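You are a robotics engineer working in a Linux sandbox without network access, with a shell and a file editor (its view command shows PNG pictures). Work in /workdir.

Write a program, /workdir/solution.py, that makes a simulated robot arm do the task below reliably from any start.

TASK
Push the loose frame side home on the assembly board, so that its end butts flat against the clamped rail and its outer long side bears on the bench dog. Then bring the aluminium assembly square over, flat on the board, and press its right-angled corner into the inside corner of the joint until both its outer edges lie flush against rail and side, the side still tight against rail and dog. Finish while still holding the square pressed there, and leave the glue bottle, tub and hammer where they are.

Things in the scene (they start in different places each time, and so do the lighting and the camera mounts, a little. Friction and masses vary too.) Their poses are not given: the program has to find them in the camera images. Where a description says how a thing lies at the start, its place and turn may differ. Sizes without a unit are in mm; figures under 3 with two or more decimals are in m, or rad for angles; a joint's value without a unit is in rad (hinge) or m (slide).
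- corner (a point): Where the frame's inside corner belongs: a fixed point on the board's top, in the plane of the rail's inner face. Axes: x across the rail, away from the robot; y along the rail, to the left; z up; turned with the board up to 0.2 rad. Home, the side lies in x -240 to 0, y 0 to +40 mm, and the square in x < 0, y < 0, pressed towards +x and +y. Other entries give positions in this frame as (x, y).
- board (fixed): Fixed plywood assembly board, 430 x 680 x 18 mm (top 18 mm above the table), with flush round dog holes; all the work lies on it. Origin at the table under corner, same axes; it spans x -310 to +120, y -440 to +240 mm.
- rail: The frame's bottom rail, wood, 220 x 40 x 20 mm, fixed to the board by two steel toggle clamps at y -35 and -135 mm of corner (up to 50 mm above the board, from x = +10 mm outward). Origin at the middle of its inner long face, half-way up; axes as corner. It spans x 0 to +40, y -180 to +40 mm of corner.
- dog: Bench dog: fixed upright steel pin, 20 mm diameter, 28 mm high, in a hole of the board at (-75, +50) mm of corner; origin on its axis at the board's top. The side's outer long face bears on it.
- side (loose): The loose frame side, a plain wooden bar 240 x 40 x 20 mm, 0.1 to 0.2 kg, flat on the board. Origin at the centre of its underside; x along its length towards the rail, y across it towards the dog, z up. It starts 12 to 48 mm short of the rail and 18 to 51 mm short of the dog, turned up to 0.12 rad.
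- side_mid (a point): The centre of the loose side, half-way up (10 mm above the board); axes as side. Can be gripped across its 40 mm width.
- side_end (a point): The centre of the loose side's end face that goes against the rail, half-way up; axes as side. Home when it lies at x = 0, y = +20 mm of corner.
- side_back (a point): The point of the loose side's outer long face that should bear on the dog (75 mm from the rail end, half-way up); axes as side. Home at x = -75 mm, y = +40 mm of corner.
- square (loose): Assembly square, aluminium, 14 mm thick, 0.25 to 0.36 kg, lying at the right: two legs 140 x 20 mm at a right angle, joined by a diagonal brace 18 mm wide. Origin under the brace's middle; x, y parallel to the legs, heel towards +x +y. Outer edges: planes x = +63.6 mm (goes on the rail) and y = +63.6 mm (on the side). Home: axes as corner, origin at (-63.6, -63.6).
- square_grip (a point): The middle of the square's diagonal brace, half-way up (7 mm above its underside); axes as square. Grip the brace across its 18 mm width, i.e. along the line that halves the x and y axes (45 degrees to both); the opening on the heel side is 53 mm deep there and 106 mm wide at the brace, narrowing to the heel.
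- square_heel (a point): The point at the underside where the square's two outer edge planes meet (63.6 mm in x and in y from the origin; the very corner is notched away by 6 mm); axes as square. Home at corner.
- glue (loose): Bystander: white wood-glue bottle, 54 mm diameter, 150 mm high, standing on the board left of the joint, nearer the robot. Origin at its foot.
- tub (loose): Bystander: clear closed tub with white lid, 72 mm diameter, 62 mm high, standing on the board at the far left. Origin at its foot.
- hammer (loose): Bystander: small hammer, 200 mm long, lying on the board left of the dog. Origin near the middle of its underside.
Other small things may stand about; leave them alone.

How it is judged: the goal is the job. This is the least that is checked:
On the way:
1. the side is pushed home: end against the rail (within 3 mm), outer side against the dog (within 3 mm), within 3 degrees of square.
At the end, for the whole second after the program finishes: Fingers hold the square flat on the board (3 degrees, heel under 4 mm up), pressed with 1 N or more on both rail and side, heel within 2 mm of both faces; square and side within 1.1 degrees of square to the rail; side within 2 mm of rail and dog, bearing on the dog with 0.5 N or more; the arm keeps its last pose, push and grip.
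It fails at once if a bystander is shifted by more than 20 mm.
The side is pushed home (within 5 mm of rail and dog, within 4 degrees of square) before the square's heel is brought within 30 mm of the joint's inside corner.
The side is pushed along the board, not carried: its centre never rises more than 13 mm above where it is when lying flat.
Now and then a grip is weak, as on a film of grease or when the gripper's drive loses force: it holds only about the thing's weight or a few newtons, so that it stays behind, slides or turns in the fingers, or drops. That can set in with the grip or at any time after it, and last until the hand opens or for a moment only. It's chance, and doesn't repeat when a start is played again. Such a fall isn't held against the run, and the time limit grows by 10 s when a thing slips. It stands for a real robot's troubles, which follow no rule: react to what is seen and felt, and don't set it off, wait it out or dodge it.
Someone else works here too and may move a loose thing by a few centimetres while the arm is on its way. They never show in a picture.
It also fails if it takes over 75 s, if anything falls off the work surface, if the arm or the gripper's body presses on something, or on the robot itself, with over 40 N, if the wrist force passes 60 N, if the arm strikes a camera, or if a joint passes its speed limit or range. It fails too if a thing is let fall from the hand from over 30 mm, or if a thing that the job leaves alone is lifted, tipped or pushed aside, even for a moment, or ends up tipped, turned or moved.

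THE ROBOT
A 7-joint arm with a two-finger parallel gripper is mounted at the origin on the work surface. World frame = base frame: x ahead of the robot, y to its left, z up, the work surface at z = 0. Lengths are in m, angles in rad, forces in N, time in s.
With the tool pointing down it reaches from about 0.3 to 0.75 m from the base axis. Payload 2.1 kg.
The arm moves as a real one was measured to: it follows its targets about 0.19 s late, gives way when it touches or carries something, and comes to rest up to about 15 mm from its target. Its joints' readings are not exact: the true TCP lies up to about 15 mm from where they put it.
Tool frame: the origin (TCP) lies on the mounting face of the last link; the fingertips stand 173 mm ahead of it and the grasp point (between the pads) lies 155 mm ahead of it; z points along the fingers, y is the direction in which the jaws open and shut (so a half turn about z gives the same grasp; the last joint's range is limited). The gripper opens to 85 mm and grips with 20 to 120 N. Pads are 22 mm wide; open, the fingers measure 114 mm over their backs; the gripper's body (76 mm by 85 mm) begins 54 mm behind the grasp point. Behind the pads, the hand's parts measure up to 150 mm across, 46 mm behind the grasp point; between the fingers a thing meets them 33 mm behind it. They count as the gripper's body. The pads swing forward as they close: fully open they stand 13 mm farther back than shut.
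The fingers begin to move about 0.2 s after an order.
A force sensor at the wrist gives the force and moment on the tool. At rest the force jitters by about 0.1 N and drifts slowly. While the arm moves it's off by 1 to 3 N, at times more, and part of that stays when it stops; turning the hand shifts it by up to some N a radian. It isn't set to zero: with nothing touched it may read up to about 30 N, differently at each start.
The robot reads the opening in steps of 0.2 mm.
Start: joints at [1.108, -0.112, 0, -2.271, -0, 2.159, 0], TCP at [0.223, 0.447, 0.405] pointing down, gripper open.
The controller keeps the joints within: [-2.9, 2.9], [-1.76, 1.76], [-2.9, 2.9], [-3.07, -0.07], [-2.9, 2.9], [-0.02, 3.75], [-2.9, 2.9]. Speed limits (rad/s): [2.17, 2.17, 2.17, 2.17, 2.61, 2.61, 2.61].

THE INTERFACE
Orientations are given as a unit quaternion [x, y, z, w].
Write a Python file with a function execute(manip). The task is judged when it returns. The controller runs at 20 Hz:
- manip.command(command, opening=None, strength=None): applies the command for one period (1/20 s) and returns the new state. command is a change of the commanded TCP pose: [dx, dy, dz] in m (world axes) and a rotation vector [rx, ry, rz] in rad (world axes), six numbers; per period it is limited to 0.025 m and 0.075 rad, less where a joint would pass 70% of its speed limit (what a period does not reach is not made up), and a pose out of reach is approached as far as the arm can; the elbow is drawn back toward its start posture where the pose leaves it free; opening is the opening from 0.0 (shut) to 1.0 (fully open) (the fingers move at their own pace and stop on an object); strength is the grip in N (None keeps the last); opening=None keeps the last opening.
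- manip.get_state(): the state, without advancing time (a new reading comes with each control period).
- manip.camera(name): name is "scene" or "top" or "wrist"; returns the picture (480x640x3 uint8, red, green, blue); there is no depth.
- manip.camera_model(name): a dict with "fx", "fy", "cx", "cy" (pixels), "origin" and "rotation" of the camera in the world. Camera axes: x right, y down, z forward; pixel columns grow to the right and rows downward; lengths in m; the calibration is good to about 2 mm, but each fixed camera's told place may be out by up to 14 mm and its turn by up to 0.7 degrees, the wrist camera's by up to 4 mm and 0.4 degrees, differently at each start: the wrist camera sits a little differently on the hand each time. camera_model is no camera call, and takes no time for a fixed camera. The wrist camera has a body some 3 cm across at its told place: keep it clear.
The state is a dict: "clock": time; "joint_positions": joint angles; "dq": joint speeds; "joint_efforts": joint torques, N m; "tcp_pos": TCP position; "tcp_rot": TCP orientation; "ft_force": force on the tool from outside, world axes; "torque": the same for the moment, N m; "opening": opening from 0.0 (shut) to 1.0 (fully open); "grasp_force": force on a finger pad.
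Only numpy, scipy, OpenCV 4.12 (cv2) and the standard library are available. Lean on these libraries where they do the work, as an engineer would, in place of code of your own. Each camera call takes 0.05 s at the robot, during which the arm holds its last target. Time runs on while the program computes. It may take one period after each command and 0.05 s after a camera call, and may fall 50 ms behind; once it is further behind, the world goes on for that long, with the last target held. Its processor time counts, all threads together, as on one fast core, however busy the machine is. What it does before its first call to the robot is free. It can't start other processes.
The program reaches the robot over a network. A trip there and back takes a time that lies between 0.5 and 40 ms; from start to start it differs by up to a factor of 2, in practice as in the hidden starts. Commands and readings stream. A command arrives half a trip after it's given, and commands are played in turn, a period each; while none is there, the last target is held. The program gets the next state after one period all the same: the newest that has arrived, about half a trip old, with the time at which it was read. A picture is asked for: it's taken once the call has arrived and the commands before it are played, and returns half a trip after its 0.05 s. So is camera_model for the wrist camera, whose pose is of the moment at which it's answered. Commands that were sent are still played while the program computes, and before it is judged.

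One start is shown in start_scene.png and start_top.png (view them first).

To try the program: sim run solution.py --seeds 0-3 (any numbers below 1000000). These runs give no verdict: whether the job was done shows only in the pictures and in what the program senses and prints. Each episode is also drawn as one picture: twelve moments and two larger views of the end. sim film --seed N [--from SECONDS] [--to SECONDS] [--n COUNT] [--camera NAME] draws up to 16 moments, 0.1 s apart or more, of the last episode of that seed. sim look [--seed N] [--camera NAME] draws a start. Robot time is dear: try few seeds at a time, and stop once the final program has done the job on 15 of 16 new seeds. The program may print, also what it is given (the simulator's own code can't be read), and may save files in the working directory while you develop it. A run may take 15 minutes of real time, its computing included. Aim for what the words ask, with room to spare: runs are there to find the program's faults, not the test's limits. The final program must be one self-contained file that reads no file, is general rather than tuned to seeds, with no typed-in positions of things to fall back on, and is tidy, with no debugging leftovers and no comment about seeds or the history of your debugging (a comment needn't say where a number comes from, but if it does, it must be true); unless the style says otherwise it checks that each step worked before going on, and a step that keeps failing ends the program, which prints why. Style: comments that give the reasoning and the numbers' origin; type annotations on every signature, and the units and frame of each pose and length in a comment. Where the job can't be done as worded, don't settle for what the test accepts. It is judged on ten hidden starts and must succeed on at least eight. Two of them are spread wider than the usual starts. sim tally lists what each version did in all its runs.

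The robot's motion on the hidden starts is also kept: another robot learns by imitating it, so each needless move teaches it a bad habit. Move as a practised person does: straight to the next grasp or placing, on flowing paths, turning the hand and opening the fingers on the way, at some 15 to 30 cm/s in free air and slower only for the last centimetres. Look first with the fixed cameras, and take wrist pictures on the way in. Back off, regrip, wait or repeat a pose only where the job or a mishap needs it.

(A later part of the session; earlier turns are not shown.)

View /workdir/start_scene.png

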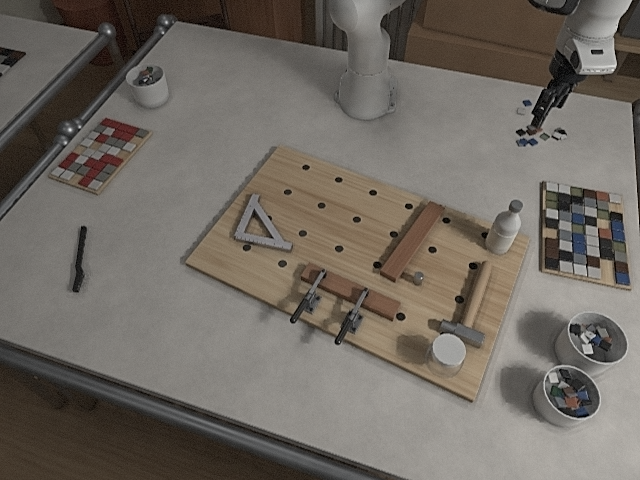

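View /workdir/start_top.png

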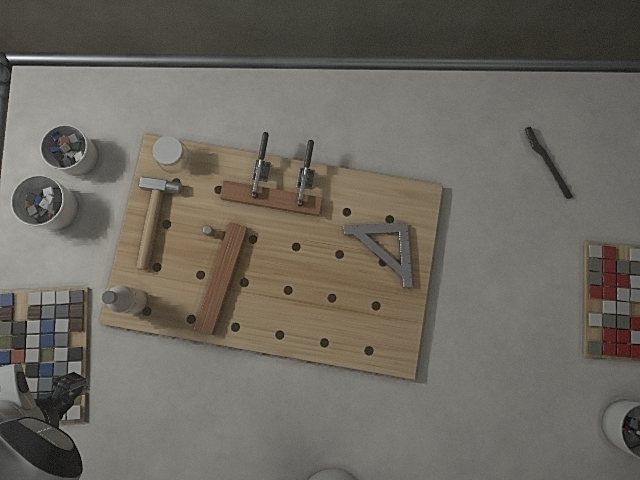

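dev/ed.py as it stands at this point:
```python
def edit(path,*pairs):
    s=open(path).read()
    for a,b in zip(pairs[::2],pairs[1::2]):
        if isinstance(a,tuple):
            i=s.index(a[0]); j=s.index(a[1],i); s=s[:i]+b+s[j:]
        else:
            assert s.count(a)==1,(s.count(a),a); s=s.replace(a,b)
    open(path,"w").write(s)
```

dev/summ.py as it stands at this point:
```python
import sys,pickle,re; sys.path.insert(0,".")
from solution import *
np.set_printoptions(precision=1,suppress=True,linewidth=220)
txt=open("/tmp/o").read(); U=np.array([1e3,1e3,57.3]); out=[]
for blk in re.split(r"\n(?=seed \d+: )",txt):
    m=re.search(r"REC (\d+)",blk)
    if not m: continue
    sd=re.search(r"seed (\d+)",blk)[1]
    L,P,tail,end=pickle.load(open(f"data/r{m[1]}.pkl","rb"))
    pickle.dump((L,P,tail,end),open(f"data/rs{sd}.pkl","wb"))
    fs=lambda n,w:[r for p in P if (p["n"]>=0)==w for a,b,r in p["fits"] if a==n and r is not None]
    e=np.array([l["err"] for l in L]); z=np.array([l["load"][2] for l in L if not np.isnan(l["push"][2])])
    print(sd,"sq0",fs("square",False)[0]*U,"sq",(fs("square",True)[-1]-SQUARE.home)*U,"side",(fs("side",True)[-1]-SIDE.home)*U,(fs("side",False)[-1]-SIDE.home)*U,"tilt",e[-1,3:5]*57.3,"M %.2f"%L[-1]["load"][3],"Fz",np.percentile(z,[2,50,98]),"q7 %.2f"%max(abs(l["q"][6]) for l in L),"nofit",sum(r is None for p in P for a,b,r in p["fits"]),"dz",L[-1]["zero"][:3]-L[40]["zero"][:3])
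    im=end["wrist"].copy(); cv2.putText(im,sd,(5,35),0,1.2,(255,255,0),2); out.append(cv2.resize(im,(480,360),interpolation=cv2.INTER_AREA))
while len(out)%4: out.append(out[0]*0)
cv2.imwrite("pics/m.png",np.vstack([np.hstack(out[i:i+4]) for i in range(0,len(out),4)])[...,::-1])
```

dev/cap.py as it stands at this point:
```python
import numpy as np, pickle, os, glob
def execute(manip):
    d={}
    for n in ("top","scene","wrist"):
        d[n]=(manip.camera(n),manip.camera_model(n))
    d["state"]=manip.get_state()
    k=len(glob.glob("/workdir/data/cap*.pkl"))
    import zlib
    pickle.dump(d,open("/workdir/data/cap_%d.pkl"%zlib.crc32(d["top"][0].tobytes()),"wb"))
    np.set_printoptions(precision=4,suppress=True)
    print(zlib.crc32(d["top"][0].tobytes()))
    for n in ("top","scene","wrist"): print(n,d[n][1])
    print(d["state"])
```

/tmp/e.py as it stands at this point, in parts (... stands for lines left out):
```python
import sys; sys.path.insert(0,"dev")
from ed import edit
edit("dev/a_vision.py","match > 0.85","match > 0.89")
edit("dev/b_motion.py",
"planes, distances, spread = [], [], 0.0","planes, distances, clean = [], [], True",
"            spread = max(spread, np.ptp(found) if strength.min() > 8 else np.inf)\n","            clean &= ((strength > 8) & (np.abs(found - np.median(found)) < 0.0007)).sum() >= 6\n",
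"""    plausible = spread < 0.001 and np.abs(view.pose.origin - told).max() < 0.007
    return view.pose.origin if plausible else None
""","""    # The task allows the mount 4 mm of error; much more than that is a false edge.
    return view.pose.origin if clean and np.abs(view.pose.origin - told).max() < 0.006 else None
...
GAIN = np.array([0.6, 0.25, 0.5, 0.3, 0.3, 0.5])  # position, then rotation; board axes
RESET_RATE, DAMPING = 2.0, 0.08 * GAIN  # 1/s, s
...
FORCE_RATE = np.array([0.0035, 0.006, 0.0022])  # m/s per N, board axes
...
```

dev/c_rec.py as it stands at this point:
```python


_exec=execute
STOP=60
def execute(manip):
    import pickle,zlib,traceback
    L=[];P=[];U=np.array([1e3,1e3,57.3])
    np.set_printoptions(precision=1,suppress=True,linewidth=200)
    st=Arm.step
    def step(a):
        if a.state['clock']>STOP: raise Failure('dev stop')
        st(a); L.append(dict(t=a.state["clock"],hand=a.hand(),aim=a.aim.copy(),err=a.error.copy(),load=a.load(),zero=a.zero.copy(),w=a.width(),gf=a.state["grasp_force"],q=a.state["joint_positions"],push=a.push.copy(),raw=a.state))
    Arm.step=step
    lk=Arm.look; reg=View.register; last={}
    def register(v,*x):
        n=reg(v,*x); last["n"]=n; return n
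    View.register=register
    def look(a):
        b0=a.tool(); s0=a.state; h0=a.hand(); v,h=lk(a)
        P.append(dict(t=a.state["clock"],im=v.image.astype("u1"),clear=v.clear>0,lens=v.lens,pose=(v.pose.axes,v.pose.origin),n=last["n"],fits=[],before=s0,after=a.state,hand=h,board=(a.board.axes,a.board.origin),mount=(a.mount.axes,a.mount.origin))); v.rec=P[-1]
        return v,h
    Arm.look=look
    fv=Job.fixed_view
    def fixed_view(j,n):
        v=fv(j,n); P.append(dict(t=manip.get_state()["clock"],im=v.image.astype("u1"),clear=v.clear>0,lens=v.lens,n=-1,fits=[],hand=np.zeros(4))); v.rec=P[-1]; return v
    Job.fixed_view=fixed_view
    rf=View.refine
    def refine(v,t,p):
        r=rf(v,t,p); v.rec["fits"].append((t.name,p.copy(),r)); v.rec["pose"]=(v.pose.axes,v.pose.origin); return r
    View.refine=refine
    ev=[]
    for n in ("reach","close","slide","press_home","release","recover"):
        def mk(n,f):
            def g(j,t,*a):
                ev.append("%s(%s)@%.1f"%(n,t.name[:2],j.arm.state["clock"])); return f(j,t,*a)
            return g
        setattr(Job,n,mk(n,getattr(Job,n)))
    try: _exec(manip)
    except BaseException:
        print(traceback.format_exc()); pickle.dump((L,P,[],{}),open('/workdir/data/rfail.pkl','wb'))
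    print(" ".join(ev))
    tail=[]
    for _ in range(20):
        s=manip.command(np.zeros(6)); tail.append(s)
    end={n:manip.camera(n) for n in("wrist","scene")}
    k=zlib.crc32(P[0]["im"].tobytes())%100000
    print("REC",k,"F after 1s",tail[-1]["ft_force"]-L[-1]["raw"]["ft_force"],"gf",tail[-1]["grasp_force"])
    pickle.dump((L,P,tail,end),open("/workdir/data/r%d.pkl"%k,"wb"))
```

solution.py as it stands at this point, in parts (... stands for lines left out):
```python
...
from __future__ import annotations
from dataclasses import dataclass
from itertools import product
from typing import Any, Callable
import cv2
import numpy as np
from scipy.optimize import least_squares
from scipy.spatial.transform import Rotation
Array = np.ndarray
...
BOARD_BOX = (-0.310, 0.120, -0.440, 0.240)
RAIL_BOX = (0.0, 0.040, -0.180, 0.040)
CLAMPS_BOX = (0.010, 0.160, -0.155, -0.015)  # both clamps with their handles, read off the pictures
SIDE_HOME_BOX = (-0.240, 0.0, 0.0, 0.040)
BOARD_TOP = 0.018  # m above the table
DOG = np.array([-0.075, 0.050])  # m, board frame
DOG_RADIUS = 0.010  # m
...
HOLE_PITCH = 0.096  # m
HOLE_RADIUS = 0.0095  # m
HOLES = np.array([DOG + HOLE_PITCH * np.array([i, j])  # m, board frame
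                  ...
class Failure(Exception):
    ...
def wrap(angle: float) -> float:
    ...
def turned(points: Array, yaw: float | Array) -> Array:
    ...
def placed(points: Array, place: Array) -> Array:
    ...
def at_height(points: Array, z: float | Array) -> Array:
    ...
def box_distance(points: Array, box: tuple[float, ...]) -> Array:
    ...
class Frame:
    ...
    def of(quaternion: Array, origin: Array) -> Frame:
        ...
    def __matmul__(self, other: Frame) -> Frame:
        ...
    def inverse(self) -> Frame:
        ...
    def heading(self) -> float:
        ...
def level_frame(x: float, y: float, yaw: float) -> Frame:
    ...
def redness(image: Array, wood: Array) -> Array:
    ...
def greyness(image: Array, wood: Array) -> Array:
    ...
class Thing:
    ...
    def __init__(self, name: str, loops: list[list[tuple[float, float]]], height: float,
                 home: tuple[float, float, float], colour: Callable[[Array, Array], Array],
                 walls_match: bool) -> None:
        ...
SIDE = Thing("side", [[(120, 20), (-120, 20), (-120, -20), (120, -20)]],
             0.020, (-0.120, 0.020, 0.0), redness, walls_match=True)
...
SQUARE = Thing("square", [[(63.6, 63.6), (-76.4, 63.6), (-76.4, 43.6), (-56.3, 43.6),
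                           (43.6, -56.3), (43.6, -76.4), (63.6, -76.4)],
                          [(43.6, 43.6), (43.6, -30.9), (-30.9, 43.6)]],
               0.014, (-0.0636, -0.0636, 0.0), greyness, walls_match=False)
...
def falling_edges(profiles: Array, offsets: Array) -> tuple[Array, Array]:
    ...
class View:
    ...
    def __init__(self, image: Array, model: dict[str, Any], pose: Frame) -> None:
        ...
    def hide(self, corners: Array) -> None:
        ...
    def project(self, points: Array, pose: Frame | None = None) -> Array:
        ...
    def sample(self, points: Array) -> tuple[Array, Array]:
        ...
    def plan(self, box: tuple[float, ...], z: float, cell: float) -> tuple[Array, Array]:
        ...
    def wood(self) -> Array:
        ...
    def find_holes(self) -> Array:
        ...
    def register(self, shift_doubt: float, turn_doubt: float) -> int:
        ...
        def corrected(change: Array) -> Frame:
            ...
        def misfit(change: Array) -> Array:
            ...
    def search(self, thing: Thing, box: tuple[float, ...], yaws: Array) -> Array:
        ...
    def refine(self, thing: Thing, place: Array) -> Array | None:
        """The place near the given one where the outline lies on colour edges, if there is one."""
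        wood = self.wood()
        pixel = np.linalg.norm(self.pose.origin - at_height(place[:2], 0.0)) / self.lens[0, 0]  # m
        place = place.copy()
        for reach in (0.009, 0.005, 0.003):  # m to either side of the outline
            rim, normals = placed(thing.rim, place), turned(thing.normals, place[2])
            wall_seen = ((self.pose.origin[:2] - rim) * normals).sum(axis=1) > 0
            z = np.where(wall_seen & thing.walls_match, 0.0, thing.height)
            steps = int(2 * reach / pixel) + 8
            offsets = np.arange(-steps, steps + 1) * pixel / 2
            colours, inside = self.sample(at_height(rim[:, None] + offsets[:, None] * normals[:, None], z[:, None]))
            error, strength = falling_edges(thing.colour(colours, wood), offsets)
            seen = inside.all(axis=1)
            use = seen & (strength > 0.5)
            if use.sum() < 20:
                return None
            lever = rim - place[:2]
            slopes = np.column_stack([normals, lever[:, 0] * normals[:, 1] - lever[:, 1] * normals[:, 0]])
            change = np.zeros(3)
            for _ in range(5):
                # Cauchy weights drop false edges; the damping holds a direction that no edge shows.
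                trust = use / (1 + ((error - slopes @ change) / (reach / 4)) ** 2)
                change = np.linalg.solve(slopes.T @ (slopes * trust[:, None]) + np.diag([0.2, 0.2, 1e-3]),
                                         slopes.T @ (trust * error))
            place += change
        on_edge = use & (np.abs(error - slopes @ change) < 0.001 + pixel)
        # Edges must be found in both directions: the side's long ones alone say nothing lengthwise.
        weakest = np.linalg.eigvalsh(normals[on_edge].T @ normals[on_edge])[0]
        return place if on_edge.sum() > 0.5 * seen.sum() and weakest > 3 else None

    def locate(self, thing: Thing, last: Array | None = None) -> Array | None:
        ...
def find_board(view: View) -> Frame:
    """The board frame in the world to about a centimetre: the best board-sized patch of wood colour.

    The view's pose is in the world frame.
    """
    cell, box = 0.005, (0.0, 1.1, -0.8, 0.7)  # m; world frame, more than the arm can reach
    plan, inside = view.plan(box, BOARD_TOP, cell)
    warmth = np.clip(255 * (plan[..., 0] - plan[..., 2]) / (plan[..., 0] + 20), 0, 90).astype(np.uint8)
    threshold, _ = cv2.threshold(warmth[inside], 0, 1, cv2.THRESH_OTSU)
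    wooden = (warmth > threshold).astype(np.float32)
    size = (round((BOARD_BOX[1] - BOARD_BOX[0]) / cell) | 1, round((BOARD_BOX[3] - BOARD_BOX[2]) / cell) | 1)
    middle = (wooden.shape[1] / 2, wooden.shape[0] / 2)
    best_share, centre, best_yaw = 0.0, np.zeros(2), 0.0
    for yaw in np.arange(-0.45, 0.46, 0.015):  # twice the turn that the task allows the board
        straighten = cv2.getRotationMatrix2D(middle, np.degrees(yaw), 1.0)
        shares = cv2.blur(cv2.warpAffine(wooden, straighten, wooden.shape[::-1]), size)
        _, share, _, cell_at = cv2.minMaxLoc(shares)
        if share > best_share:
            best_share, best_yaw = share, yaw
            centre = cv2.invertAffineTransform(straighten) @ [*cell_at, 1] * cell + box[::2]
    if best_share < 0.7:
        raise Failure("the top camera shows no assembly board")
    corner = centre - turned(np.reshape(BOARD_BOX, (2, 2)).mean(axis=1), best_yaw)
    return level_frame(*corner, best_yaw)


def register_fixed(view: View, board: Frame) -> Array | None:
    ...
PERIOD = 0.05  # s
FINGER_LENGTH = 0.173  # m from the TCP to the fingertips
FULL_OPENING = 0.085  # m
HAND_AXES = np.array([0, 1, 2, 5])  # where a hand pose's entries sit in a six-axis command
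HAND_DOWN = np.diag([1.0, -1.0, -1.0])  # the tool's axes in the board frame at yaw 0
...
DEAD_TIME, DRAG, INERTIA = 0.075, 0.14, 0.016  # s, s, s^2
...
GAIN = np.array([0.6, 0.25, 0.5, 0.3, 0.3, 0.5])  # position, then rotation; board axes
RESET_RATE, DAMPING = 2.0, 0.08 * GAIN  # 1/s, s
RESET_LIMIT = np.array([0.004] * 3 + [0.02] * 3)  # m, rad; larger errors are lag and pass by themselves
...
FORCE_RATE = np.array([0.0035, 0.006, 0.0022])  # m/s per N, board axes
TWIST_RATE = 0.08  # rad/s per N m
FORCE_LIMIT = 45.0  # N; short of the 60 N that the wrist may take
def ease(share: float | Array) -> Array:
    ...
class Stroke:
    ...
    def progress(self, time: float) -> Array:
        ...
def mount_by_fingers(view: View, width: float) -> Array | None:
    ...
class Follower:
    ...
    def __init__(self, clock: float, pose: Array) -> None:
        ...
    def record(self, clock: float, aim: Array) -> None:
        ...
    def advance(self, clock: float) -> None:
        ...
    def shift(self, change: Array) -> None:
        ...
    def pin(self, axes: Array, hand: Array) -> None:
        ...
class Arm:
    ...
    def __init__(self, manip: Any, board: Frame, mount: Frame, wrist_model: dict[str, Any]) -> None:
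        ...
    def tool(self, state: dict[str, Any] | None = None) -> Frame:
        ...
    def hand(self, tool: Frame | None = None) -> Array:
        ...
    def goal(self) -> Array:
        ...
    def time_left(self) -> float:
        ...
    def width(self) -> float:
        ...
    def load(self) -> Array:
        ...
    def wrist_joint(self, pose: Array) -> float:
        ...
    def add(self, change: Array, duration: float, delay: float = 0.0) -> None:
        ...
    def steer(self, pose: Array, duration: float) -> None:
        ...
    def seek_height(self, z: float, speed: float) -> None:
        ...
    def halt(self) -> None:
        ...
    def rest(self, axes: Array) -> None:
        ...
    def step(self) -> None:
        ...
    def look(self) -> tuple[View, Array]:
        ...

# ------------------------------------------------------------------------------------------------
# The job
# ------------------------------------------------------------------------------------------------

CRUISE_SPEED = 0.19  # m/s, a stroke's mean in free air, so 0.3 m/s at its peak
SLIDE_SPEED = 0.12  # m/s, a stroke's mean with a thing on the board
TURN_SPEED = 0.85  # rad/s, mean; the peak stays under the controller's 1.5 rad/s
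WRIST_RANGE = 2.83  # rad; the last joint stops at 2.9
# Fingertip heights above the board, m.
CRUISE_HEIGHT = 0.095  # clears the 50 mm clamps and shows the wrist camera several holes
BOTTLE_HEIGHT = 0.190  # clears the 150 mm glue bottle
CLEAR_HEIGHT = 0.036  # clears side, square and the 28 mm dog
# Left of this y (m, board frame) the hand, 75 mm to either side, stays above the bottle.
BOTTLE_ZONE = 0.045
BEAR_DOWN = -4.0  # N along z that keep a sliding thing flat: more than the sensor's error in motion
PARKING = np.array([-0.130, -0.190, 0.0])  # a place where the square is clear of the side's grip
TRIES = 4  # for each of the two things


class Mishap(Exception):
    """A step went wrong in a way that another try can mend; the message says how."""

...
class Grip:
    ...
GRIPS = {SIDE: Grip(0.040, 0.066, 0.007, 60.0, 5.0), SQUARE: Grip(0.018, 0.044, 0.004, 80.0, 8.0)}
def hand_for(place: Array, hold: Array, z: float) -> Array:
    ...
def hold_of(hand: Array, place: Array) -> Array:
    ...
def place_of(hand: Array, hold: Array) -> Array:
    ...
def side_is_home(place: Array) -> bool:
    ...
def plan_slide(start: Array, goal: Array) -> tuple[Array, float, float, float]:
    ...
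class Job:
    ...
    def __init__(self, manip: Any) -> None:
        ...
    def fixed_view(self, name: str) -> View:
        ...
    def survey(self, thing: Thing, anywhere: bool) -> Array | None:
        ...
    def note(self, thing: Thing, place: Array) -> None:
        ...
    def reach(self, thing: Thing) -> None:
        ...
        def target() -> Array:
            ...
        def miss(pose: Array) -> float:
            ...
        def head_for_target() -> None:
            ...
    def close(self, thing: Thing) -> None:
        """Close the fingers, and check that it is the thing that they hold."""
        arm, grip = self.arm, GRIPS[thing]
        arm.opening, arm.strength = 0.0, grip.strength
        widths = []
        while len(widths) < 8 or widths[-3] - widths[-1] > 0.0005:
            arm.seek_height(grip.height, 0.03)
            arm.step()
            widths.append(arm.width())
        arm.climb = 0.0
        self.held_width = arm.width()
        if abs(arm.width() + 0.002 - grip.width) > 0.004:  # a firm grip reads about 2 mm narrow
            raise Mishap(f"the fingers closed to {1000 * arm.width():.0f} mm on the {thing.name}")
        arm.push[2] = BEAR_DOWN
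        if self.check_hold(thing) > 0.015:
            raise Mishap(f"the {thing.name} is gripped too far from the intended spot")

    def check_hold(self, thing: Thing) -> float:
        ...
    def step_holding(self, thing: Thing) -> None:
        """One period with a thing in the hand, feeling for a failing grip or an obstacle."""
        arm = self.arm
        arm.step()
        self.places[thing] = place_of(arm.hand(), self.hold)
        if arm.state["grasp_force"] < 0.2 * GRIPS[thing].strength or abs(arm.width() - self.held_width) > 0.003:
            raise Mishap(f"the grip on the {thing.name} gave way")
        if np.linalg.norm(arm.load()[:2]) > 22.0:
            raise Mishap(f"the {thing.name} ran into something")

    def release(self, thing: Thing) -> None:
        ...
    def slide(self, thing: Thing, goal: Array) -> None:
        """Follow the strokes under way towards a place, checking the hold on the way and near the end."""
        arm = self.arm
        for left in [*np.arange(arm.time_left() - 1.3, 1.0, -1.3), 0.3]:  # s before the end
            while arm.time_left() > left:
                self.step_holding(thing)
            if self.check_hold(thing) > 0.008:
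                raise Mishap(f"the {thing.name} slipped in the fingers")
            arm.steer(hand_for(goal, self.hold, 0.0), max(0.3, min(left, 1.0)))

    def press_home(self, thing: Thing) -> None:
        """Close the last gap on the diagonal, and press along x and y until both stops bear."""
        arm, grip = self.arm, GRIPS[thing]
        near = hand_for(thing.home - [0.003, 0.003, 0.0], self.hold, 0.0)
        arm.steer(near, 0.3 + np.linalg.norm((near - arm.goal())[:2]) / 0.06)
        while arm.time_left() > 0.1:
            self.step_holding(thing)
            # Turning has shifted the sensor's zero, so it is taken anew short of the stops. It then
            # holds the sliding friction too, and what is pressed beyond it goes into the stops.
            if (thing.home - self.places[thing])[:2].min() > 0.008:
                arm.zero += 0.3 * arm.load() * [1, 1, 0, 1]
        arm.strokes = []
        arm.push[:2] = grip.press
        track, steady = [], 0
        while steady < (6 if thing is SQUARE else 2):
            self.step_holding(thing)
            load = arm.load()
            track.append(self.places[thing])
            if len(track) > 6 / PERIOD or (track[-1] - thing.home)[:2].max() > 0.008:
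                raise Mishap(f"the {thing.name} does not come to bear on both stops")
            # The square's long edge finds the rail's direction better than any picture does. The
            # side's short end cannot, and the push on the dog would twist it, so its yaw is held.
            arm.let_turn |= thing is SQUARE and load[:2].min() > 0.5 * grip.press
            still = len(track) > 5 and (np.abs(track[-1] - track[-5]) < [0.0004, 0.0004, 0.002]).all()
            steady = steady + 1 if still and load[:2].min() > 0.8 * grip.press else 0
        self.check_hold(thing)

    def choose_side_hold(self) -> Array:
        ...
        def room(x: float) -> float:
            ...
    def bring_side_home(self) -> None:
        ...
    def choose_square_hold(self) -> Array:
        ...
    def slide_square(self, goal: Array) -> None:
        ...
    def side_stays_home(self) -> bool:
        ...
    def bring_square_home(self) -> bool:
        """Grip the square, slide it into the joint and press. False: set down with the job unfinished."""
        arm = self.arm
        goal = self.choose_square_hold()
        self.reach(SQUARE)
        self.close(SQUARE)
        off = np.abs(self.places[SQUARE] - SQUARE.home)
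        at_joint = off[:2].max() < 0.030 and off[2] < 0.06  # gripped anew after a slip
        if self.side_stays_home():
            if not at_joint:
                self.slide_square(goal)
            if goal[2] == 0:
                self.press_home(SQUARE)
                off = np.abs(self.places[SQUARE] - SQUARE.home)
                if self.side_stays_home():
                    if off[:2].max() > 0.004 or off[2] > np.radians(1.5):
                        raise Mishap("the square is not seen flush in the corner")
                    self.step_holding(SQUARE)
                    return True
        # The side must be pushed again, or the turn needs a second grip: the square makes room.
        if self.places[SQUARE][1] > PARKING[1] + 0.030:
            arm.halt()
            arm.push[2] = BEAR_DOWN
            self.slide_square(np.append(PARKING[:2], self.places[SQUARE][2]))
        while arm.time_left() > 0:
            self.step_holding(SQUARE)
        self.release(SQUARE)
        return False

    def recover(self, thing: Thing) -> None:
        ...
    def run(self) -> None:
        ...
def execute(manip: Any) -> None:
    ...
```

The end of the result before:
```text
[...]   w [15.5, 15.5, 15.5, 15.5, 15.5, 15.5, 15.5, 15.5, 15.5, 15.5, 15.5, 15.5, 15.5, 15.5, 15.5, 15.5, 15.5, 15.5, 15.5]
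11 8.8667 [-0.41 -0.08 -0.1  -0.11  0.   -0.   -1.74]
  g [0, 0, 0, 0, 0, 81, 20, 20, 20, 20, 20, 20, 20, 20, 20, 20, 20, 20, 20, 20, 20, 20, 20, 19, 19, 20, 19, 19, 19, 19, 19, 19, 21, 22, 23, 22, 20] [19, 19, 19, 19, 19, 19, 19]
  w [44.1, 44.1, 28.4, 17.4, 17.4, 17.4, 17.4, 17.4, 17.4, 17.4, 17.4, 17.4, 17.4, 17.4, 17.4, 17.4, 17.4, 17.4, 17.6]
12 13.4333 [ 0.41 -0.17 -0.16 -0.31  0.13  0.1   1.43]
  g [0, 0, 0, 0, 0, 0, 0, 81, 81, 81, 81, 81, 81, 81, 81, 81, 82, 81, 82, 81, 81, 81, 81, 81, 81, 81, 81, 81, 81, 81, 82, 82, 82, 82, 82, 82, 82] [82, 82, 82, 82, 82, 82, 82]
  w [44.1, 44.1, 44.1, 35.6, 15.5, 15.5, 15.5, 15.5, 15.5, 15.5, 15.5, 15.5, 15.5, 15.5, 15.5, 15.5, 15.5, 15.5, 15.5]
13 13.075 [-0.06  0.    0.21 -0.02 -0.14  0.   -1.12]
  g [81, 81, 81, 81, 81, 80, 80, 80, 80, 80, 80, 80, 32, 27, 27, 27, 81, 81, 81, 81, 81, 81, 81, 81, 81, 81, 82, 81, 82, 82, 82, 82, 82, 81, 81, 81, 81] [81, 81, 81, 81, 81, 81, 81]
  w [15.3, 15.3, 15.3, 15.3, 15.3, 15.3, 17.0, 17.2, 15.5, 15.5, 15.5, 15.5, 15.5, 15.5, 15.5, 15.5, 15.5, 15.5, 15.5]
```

```bash
cd /workdir; cat > /tmp/e.py <<'E'
import sys; sys.path.insert(0,"dev")
from ed import edit
edit("dev/b_motion.py",
"TURN_SPEED = 0.85","TURN_SPEED = 0.8",
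"PARKING = np","WEAK_GRIP = 15.0  # N on a pad; any less is too near the 11 N with which the square is pressed\nPARKING = np",
'< 0.2 * GRIPS[thing].strength or','< WEAK_GRIP or',
"        arm.push[:2] = grip.press\n","        # Bearing down less now, so that it is the stops that take the push and not the board.\n        arm.push[:] = grip.press, grip.press, BEAR_DOWN / 2\n",
("            still = len(track)","        self.check_hold(thing)\n\n    def choose_side"),'''            settled = (len(track) > 5 and (np.abs(track[-1] - track[-5]) < [0.0004, 0.0004, 0.002]).all()
                       and load[:2].min() > 0.75 * grip.press)
            if thing is SQUARE:
                # Touching with one end of an edge only, 60 mm from the hand, would twist by 0.5 N m.
                settled = settled and abs(load[3]) < 0.3 and -6.0 < load[2] < 0.0
            steady = steady + 1 if settled else 0
''',
"np.radians(1.5):","np.radians(2):")
edit("dev/c_rec.py","    try: _exec(manip)","""    INJECT(manip)
    try: _exec(manip)""","_exec=execute\n","_exec=execute\ndef INJECT(manip): pass\n")
E
python3 /tmp/e.py; cat > dev/inj1.py <<'E'
def INJECT(manip):
    # belief errors: early 45 mm on both things, then a late one that puts a finger on top of each
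    done=set(); sh=Arm.seek_height; J={}
    rc=Job.reach
    def reach(j,t):
        if ("early",t) not in done:
            done.add(("early",t)); j.places[t]=j.places[t]+[0.03,-0.035,0.12]
        J["j"],J["t"]=j,t; return rc(j,t)
    Job.reach=reach
    nt=Job.note
    def note(j,t,p):
        if j.arm.hand()[2]<0.10 and t is J["t"] and ("late",t) not in done:
            p=p+[*turned(np.array([0,0.026]),p[2]+j.hold[2]),0]
        nt(j,t,p)
    Job.note=note
    rv=Job.recover
    def recover(j,t): done.add(("late",t)); rv(j,t)
    Job.recover=recover
E
cat > dev/inj2.py <<'E'
def INJECT(manip):
    # fingers let go a little while sliding, with the felt signals hidden: a greasy grip
    cnt={}; sh=Job.step_holding
    def step_holding(j,t):
        cnt[t]=cnt.get(t,0)+1
        if cnt[t]==(4 if t is SIDE else 16): j.arm.opening=GRIPS[t].width+0.012
        if j.arm.opening>0:
            j.arm.step(); j.places[t]=place_of(j.arm.hand(),j.hold)
        else: sh(j,t)
    Job.step_holding=step_holding
E
cat > dev/goi.sh <<'E'
cd /workdir; cat dev/a_vision.py dev/b_motion.py > solution.py; cat solution.py dev/c_rec.py dev/$2.py > dev/rec.py; sim run dev/rec.py --seeds $1
E
(bash dev/goi.sh 14 inj1; bash dev/goi.sh 15 inj2) | tee /tmp/o; python3 dev/summ.py
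```

View /workdir/pics/m.png

```text
seed 14: ran (27.37 s, 0.06 s of it while the program computed)
  peaks (forces smoothed over 0.04 s; joint_speed as a share of its limit): {'wrist_N': 15.61, 'joint_speed': 0.65}
  printed:
    5.1 s: a finger came down on something beside or on the side
    15.0 s: a finger came down on something beside or on the square
    Done: the square is held with 7.4 N towards the rail, 7.8 N towards the side, 3.6 N down.
    reach(si)@0.3 recover(si)@5.1 release(si)@5.1 reach(si)@5.2 close(si)@7.3 slide(si)@7.9 press_home(si)@8.8 release(si)@10.3 reach(sq)@10.7 recover(sq)@15.0 release(sq)@15.0 reach(sq)@15.1 close(sq)@17.2 slide(sq)@17.9 press_home(sq)@21.9
    REC 47265 F after 1s [ 0.8 -0.1 -0.7] gf 82.03060941566946
seed 14 drawn, picture: /workdir/pics/film_31_14.png
1 run
seed 15: ran (28.71 s, 0.06 s of it while the program computed)
  peaks (forces smoothed over 0.04 s; joint_speed as a share of its limit): {'wrist_N': 16.55, 'joint_speed': 0.54}
  printed:
    6.9 s: the side slipped in the fingers
    10.0 s: the grip on the side gave way
    19.4 s: the square slipped in the fingers
    Done: the square is held with 6.5 N towards the rail, 8.2 N towards the side, 3.5 N down.
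    reach(si)@0.2 close(si)@4.7 slide(si)@5.3 recover(si)@6.9 release(si)@6.9 reach(si)@7.0 close(si)@9.2 slide(si)@9.8 recover(si)@10.0 release(si)@10.0 reach(si)@10.4 close(si)@10.4 slide(si)@11.0 press_home(si)@11.8 release(si)@13.2 reach(sq)@13.6 close(sq)@17.3 slide(sq)@17.9 recover(sq)@19.4 release(sq)@19.4 reach(sq)@19.5 close(sq)@22.1 slide(sq)@22.7 press_home(sq)@24.0
    REC 52879 F after 1s [-2.5  0.1  3.7] gf 81.37494910159148
seed 15 drawn, picture: /workdir/pics/film_32_15.png
1 run
14 sq0 [  27.2 -312.   161.3] sq [ 0.8  0.2 -0.3] side [-0.2  0.1 -0.6] [1.3 0.6 0.8] tilt [ 0.1 -0.7] M -0.01 Fz [-7.4 -4.4 -0.6] q7 2.50 nofit 0 dz [0.7 0.9 0.4]
15 sq0 [  -5.8 -283.6   98. ] sq [0.8 0.4 0. ] side [-0.4 -1.7  0.3] [ 1.5 -0.5  1.7] tilt [ 0.5 -0.8] M -0.08 Fz [-6.3 -3.4  0.9] q7 1.13 nofit 1 dz [ 0.4  2.2 -0.2]
```

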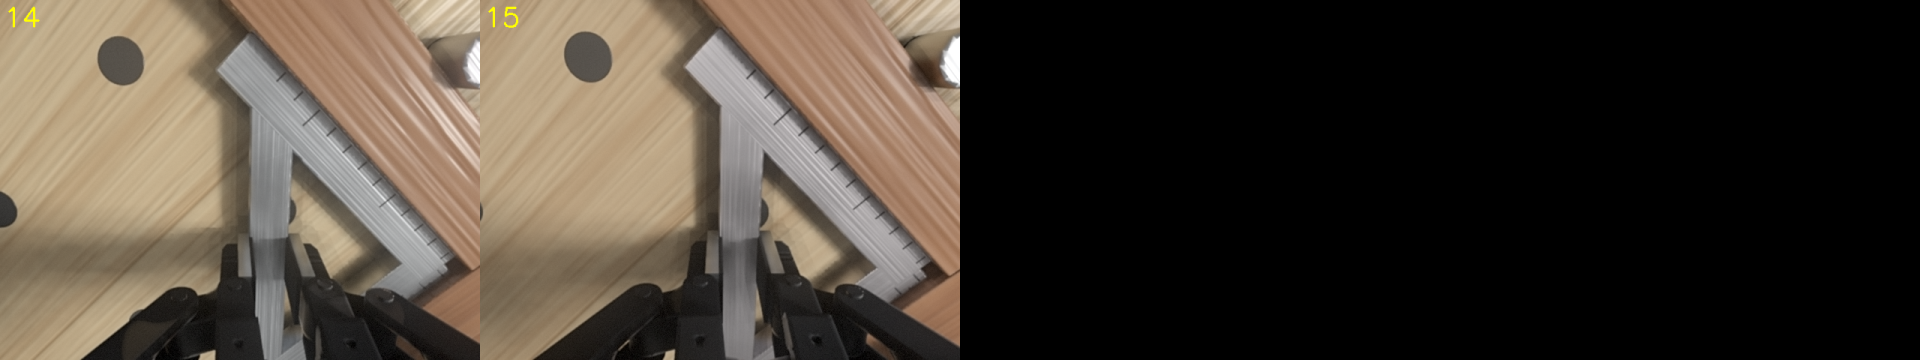

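```bash
cd /workdir; python3 dev/show.py s15 24.8 30 1 | cut -c1-120| grep -v pic; cat > dev/flush.py <<'E'
# offline: square against the rail or side seen beside it in the same final wrist picture
import sys,pickle
src=open("solution.py").read().replace("weakest > 3","True").replace("> 0.5 * seen.sum()","> 15"); exec(src)
np.set_printoptions(precision=2,suppress=True,linewidth=200)
for n in sys.argv[1:]:
    L,P,tail,end=pickle.load(open(f"data/rs{n}.pkl","rb")); p=[p for p in P if p["n"]>=0][-1]
    v=View(end["wrist"],dict(fx=p["lens"][0,0],fy=p["lens"][1,1],cx=p["lens"][0,2],cy=p["lens"][1,2]),Frame(*p["pose"]))
    A=abs(wrap(p["hand"][3]+np.pi/4))<1
    def line(t0,t1,c,z,reach):   # strongest straight colour edge near the given line
        t=np.linspace(t0,t1,30); o=np.arange(-reach,reach,.00015)
        T,O=np.meshgrid(t,o,indexing="ij"); xy=np.stack([T,c+O] if A else [c+O,T],-1)
        col,ins=v.sample(at_height(xy,z)); g=np.linalg.norm(col[:,4:]-col[:,:-4],axis=-1)*ins[:,2:-2]
        best=max((g[np.arange(30),np.clip(np.round(i+s*(t-t.mean())/.00015).astype(int),0,g.shape[1]-1)].sum(),o[i+2],s) for i in range(g.shape[1]) for s in np.radians(np.arange(-3,3,.05)))
        return np.array([best[1]*1e3,np.degrees(best[2])])
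    inner=line(-.09,-.035,-.020,.014,.004); bar=line(-.125,-.02,0,.020,.004)
    f=np.array([-(np.array(p["board"][0]).T@t["ft_force"])-L[-1]["zero"][:3] for t in tail])
    print(n,"side" if A else "rail","gap mm, angle deg:",bar-inner,"F min",f.min(0),"max",f.max(0))
E
python3 dev/flush.py 4 5 6 7 8 9 10 11 12 13 14 15
sim run dev/cap.py --seeds 100-129 >/dev/null; cat > dev/tv2.py <<'E'
import sys,pickle,glob; 
src=open("solution.py").read().replace("    if best_share < 0.7","    S.append(best_share)\n    if best_share < 0.7"); S=[]; exec(src)
np.set_printoptions(precision=0,suppress=True,linewidth=200); U=np.array([1e3,1e3,57.3]); ims=[]
f=lambda p: None if p is None else p*U
for fn in sorted(glob.glob("data/cap_*.pkl")):
    d=pickle.load(open(fn,"rb"))
    vs=[View(*d[n],Frame.of(d[n][1]["rotation"],d[n][1]["origin"])) for n in("top","scene")]
    b=find_board(vs[0]); e=[register_fixed(v,b) for v in vs]
    r=[[v.locate(t) for v in vs] for t in (SIDE,SQUARE)]
    print("%.2f"%S[-1],f(e[0]),f(None if e[1] is None else e[1]-e[0]),[v.register(.01,.01) for v in vs],f(r[0][0]),f(r[0][1]),f(r[1][0]),f(r[1][1]),"R%.2f"%np.hypot(*placed(r[1][0][:2],e[0])))
    ims.append(cv2.resize(d["top"][0][60:440,20:620,::-1],None,fx=.6,fy=.6,interpolation=cv2.INTER_AREA))
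cv2.imwrite("pics/m.png",np.vstack([np.hstack(ims[i:i+5]) for i in range(0,30,5)]))
E
python3 dev/tv2.py
```

View /workdir/pics/m.png

```text
24.81 [-70.7 -66.6   6.5 -44.8] e [0. 0. 0.] [-0.2  0.1  0.1] F [-0.3  0.4 -3.6] -0.01 w15.3 g81 q7 0.92 z [ 1.9  3.  -3
24.86 [-69.2 -65.2   6.5 -44.8] e [0. 0. 0.] [-0.2  0.1  0.1] F [-0.  -0.  -3.9] 0.00 w15.3 g81 q7 0.93 z [ 1.9  3.  -3.
24.91 [-67.7 -63.8   6.5 -44.8] e [0. 0. 0.] [-0.3  0.   0.2] F [ 0.4  0.6 -3.6] 0.01 w15.3 g81 q7 0.93 z [ 1.9  3.  -3.
24.96 [-66.3 -62.4   6.5 -44.9] e [0. 0. 0.] [-0.3  0.   0.2] F [ 0.5  0.4 -3.9] 0.01 w15.3 g81 q7 0.93 z [ 1.9  3.  -3.
25.01 [-65.1 -61.2   6.5 -44.8] e [0. 0. 0.] [-0.3 -0.   0.2] F [ 2.3  5.7 -8. ] -0.17 w15.3 g82 q7 0.93 z [ 1.9  3.  -3
25.06 [-64.8 -61.2   6.5 -44.8] e [0. 0. 0.] [-0.3 -0.   0.2] F [ 2.2  3.9 -5.2] -0.12 w15.3 g81 q7 0.93 z [ 1.9  3.  -3
25.11 [-64.4 -61.2   6.5 -44.8] e [0. 0. 0.] [-0.2 -0.3  0.2] F [ 2.3  4.5 -4.3] -0.12 w15.3 g81 q7 0.93 z [ 1.9  3.  -3
25.16 [-64.2 -61.3   6.5 -44.8] e [0. 0. 0.] [-0.1 -0.4  0.1] F [ 3.8  3.7 -4.4] -0.11 w15.3 g81 q7 0.93 z [ 1.9  3.  -3
25.21 [-64.2 -61.3   6.5 -44.8] e [0. 0. 0.] [-0.1 -0.5  0.1] F [ 4.3  4.1 -5.2] -0.13 w15.3 g81 q7 0.94 z [ 1.9  3.  -3
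25.26 [-64.2 -61.3   6.5 -44.8] e [0. 0. 0.] [ 0.  -0.7 -0. ] F [ 4.9  4.3 -5. ] -0.14 w15.3 g81 q7 0.94 z [ 1.9  3.  -3
25.31 [-64.1 -61.2   6.5 -44.8] e [0. 0. 0.] [ 0.1 -0.8 -0. ] F [ 5.2  5.2 -4.9] -0.15 w15.3 g81 q7 0.94 z [ 1.9  3.  -3
25.36 [-64.1 -61.2   6.6 -44.8] e [0. 0. 0.] [ 0.1 -0.8 -0. ] F [ 5.7  5.4 -4.9] -0.15 w15.3 g81 q7 0.94 z [ 1.9  3.  -3
25.41 [-64.1 -61.2   6.6 -44.8] e [0. 0. 0.] [ 0.2 -0.8 -0. ] F [ 6.   5.7 -5.1] -0.15 w15.3 g81 q7 0.94 z [ 1.9  3.  -3
25.46 [-64.1 -61.2   6.6 -44.8] e [0. 0. 0.] [ 0.2 -0.9 -0. ] F [ 5.9  6.  -5.1] -0.15 w15.3 g81 q7 0.94 z [ 1.9  3.  -3
25.51 [-64.1 -61.2   6.6 -44.8] e [0. 0. 0.] [ 0.3 -0.9 -0. ] F [ 6.1  6.6 -4.7] -0.15 w15.3 g81 q7 0.95 z [ 1.9  3.  -3
25.56 [-64.  -61.1   6.6 -44.8] e [0. 0. 0.] [ 0.3 -0.9 -0. ] F [ 6.1  6.7 -4.7] -0.13 w15.3 g81 q7 0.95 z [ 1.9  3.  -3
25.61 [-64.  -61.1   6.6 -44.8] e [0. 0. 0.] [ 0.3 -0.8 -0. ] F [ 6.2  7.1 -4.6] -0.12 w15.3 g81 q7 0.95 z [ 1.9  3.  -3
25.66 [-64.  -61.1   6.6 -44.7] e [0. 0. 0.] [ 0.4 -0.8 -0. ] F [ 6.1  7.1 -4.4] -0.13 w15.3 g81 q7 0.95 z [ 1.9  3.  -3
25.71 [-64.  -61.1   6.6 -44.7] e [0. 0. 0.] [ 0.4 -0.8 -0. ] F [ 5.9  7.4 -4.4] -0.13 w15.3 g81 q7 0.95 z [ 1.9  3.  -3
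25.76 [-64.  -61.1   6.6 -44.7] e [0. 0. 0.] [ 0.4 -0.8 -0. ] F [ 6.1  7.6 -4.1] -0.11 w15.3 g81 q7 0.95 z [ 1.9  3.  -3
25.81 [-64.  -61.1   6.6 -44.7] e [0. 0. 0.] [ 0.4 -0.8 -0. ] F [ 6.2  7.7 -4. ] -0.11 w15.3 g81 q7 0.95 z [ 1.9  3.  -3
25.86 [-64.  -61.1   6.6 -44.7] e [0. 0. 0.] [ 0.5 -0.8 -0. ] F [ 6.2  7.7 -3.7] -0.10 w15.3 g81 q7 0.95 z [ 1.9  3.  -3
25.91 [-64.  -61.    6.6 -44.7] e [0. 0. 0.] [ 0.5 -0.8 -0. ] F [ 6.3  7.7 -3.7] -0.09 w15.3 g81 q7 0.95 z [ 1.9  3.  -3
25.96 [-64.  -61.1   6.6 -44.7] e [0. 0. 0.] [ 0.5 -0.8 -0. ] F [ 6.4  7.8 -3.5] -0.10 w15.3 g81 q7 0.95 z [ 1.9  3.  -3
26.01 [-64.  -61.    6.6 -44.7] e [0. 0. 0.] [ 0.5 -0.8 -0. ] F [ 6.2  8.2 -3.7] -0.08 w15.3 g81 q7 0.95 z [ 1.9  3.  -3
26.23 [-64.5 -61.6   6.9 -44.7] e [0. 0. 0.] [ 0.5 -0.8 -0. ] F [ 6.5  8.2 -3.5] -0.08 w15.3 g81 q7 0.95 z [ 1.9  3.  -3
4 rail gap mm, angle deg: [-0.75  0.6 ] F min [ 5.83  7.1  -6.36] max [ 6.5   7.67 -5.7 ]
5 rail gap mm, angle deg: [1.05 0.55] F min [ 6.41  7.53 -6.12] max [ 6.88  8.02 -5.7 ]
6 side gap mm, angle deg: [ 0.15 -0.1 ] F min [ 5.45  7.28 -5.1 ] max [ 5.83  7.91 -4.52]
7 side gap mm, angle deg: [ 0.6  -0.15] F min [ 7.4   7.13 -5.98] max [ 8.15  7.81 -5.49]
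8 side gap mm, angle deg: [ 0.9 -0.2] F min [ 6.81  8.07 -5.61] max [ 7.19  8.64 -5.04]
9 side gap mm, angle deg: [ 0.6 -0.1] F min [ 7.78  7.88 -7.34] max [ 8.47  8.56 -6.44]
10 rail gap mm, angle deg: [-0.6  0.5] F min [ 8.68  7.69 -5.86] max [ 9.41  8.37 -5.37]
11 side gap mm, angle deg: [ 0.75 -0.2 ] F min [ 6.84  7.25 -8.79] max [ 7.61  7.66 -8.08]
12 side gap mm, angle deg: [ 1.2 -0.2] F min [ 8.94  7.92 -9.43] max [ 9.61  8.39 -8.89]
13 rail gap mm, angle deg: [-0.6 -0.3] F min [ 8.53  8.14 -6.29] max [ 9.03  8.76 -5.57]
14 side gap mm, angle deg: [0.6 0. ] F min [ 6.62  7.86 -3.21] max [ 7.32  8.28 -2.76]
15 side gap mm, angle deg: [-3.9   0.05] F min [ 6.16  8.11 -7.3 ] max [ 8.95  8.63 -3.31]
0.90 [633. 231.  -8.] [-17. -23.  -0.] [13, 15] [-160.  -62.   -8.] [-158.  -61.   -7.] [ -78. -325.   -4.] [ -77. -324.   -4.] R0.52
0.90 [596. 231.  10.] [  2. -12.   0.] [14, 14] [-164.  -14.   -0.] [-161.  -14.    0.] [-224. -279.  -49.] [-223. -278.  -48.] R0.43
0.90 [637.  34.   8.] [  1. -33.  -0.] [16, 14] [-148.  -19.    2.] [-145.  -19.    3.] [-166. -208. -148.] [-163. -207. -148.] R0.54
0.92 [626. 164.  -7.] [ 5. -9. -0.] [12, 12] [-175.  -10.    5.] [-169.  -10.    5.] [-145. -311.   29.] [-144. -310.   28.] R0.46
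0.91 [634. 239.  11.] [-1. 22. -0.] [15, 12] [-171.  -25.    6.] [-167.  -24.    6.] [ -81. -273.   -1.] [ -80. -273.   -2.] R0.61
0.91 [582.  23.  10.] [  6. -15.  -0.] [16, 15] [-156.  -90.   -2.] [-154.  -89.   -3.] [ -38. -359.   82.] [ -37. -359.   82.] R0.69
0.90 [693. -48.   3.] [-6. 20.  1.] [18, 15] [-143.  -27.    6.] [-141.  -25.    7.] [-175. -368.   46.] [-172. -367.   46.] R0.68
0.92 [622. 214.  -4.] [-21.  -9.  -0.] [13, 13] [-175.  -29.    1.] [-169.  -29.    1.] [ -75. -294. -141.] [ -72. -293. -141.] R0.53
0.91 [599. 124. -11.] [  6. -24.  -0.] [14, 12] [-164.  -40.   -3.] [-162.  -40.   -3.] [ -59. -312.    7.] [ -58. -311.    8.] R0.51
0.91 [605.  91.  -2.] [-3. 11. -1.] [14, 14] [-151.  -39.    4.] [-148.  -38.    4.] [-161. -268.   -7.] [-159. -267.   -6.] R0.47
0.90 [614. -59.  -4.] [ -9. -11.   0.] [18, 16] [-162. -102.   -1.] [-159.  -99.   -1.] [-116. -348. -110.] [-114. -345. -110.] R0.62
0.90 [592.  13.  -7.] [20. 14.  0.] [14, 13] [-172.  -88.   -6.] [-166.  -83.   -5.] [-161. -217. -138.] [-159. -215. -138.] R0.44
0.88 [576.  54.   5.] [15.  9.  0.] [17, 16] [-155.  -85.    7.] [-153.  -85.    8.] [ -87. -343.  -74.] [ -85. -342.  -74.] R0.60
0.91 [626. 129.   5.] [-23.  23.   0.] [16, 16] [-165.   99.    1.] [-162.  101.    1.] [-134. -252.   96.] [-133. -252.   96.] R0.53
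0.91 [649. -55.   1.] [ 7. 24. -0.] [14, 13] [-175.  -37.   -2.] [-170.  -35.   -1.] [ -15. -221.  175.] [ -13. -221.  174.] R0.70
0.90 [595.  80.   5.] [ 0. 26.  0.] [13, 11] [-162. -101.    0.] [-160. -101.    0.] [ -71. -262. -163.] [ -69. -261. -163.] R0.58
0.90 [693. 149.  -7.] [-15. -10.  -1.] [12, 13] [-160.  -19.   -4.] [-158.  -16.   -3.] [ -18. -309.   88.] [ -17. -309.   88.] R0.66
0.92 [668. 137.   9.] [-25. -11.   0.] [16, 16] [-151.  -89.    5.] [-149.  -87.    4.] [-115. -276. -125.] [-114. -275. -125.] R0.62
0.91 [576.  20.  -4.] [ 7. 37. -0.] [13, 12] [-152.  -26.    0.] [-148.  -28.    0.] [-158. -250. -177.] [-156. -249. -177.] R0.46
0.89 [639. 176.   2.] [6. 3. 0.] [13, 14] [-161.  -73.   -2.] [-161.  -74.   -2.] [-177. -368.   65.] [-175. -368.   65.] R0.52
0.89 [617.  88.   4.] [ 1.  8. -0.] [15, 14] [-179.  -74.   -3.] [-172.  -72.   -2.] [ -33. -281.   96.] [ -31. -282.   96.] R0.63
0.90 [641.  51.   2.] [-19.  -5.   0.] [14, 13] [-159.  -20.   -4.] [-159.  -21.   -4.] [-222. -161.  -10.] [-220. -161.  -10.] R0.44
0.90 [632. 117.  -1.] [-5.  4.  1.] [15, 14] [-168.   -7.   -4.] [-164.   -7.   -4.] [ -81. -311.  125.] [ -79. -309.  125.] R0.58
0.90 [685.  42.  -7.] [-7. -7.  0.] [11, 10] [-150.  -49.    6.] [-147.  -48.    6.] [-178. -250. -124.] [-176. -250. -124.] R0.51
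0.91 [613.  44. -10.] [ 3. 21. -0.] [17, 15] [-145. -113.    6.] [-144. -112.    6.] [ -64. -302.    9.] [ -62. -301.    9.] R0.55
0.90 [615. 116.  -0.] [-31. -23.   1.] [14, 12] [-157.  -41.    1.] [-155.  -41.    1.] [-154. -200.   56.] [-151. -200.   56.] R0.47
0.89 [617. 156.  -8.] [17. -5. -0.] [15, 13] [-153.  -24.   -1.] [-152.  -26.   -1.] [-173. -291. -144.] [-171. -290. -144.] R0.42
0.90 [719.  50.  -4.] [-19.   7.  -0.] [14, 13] [-171. -123.    6.] [-167. -122.    6.] [ -52. -344. -159.] [ -50. -344. -158.] R0.71
0.89 [580.  13.   0.] [33.  6. -1.] [16, 16] [-156.  100.    3.] [-153.   99.    3.] [-121. -230. -153.] [-120. -230. -154.] R0.51
0.90 [604.  35.   7.] [ 12. -21.   0.] [16, 13] [-161. -107.   -1.] [-159. -106.   -1.] [-156. -269.   46.] [-154. -269.   46.] R0.54
```

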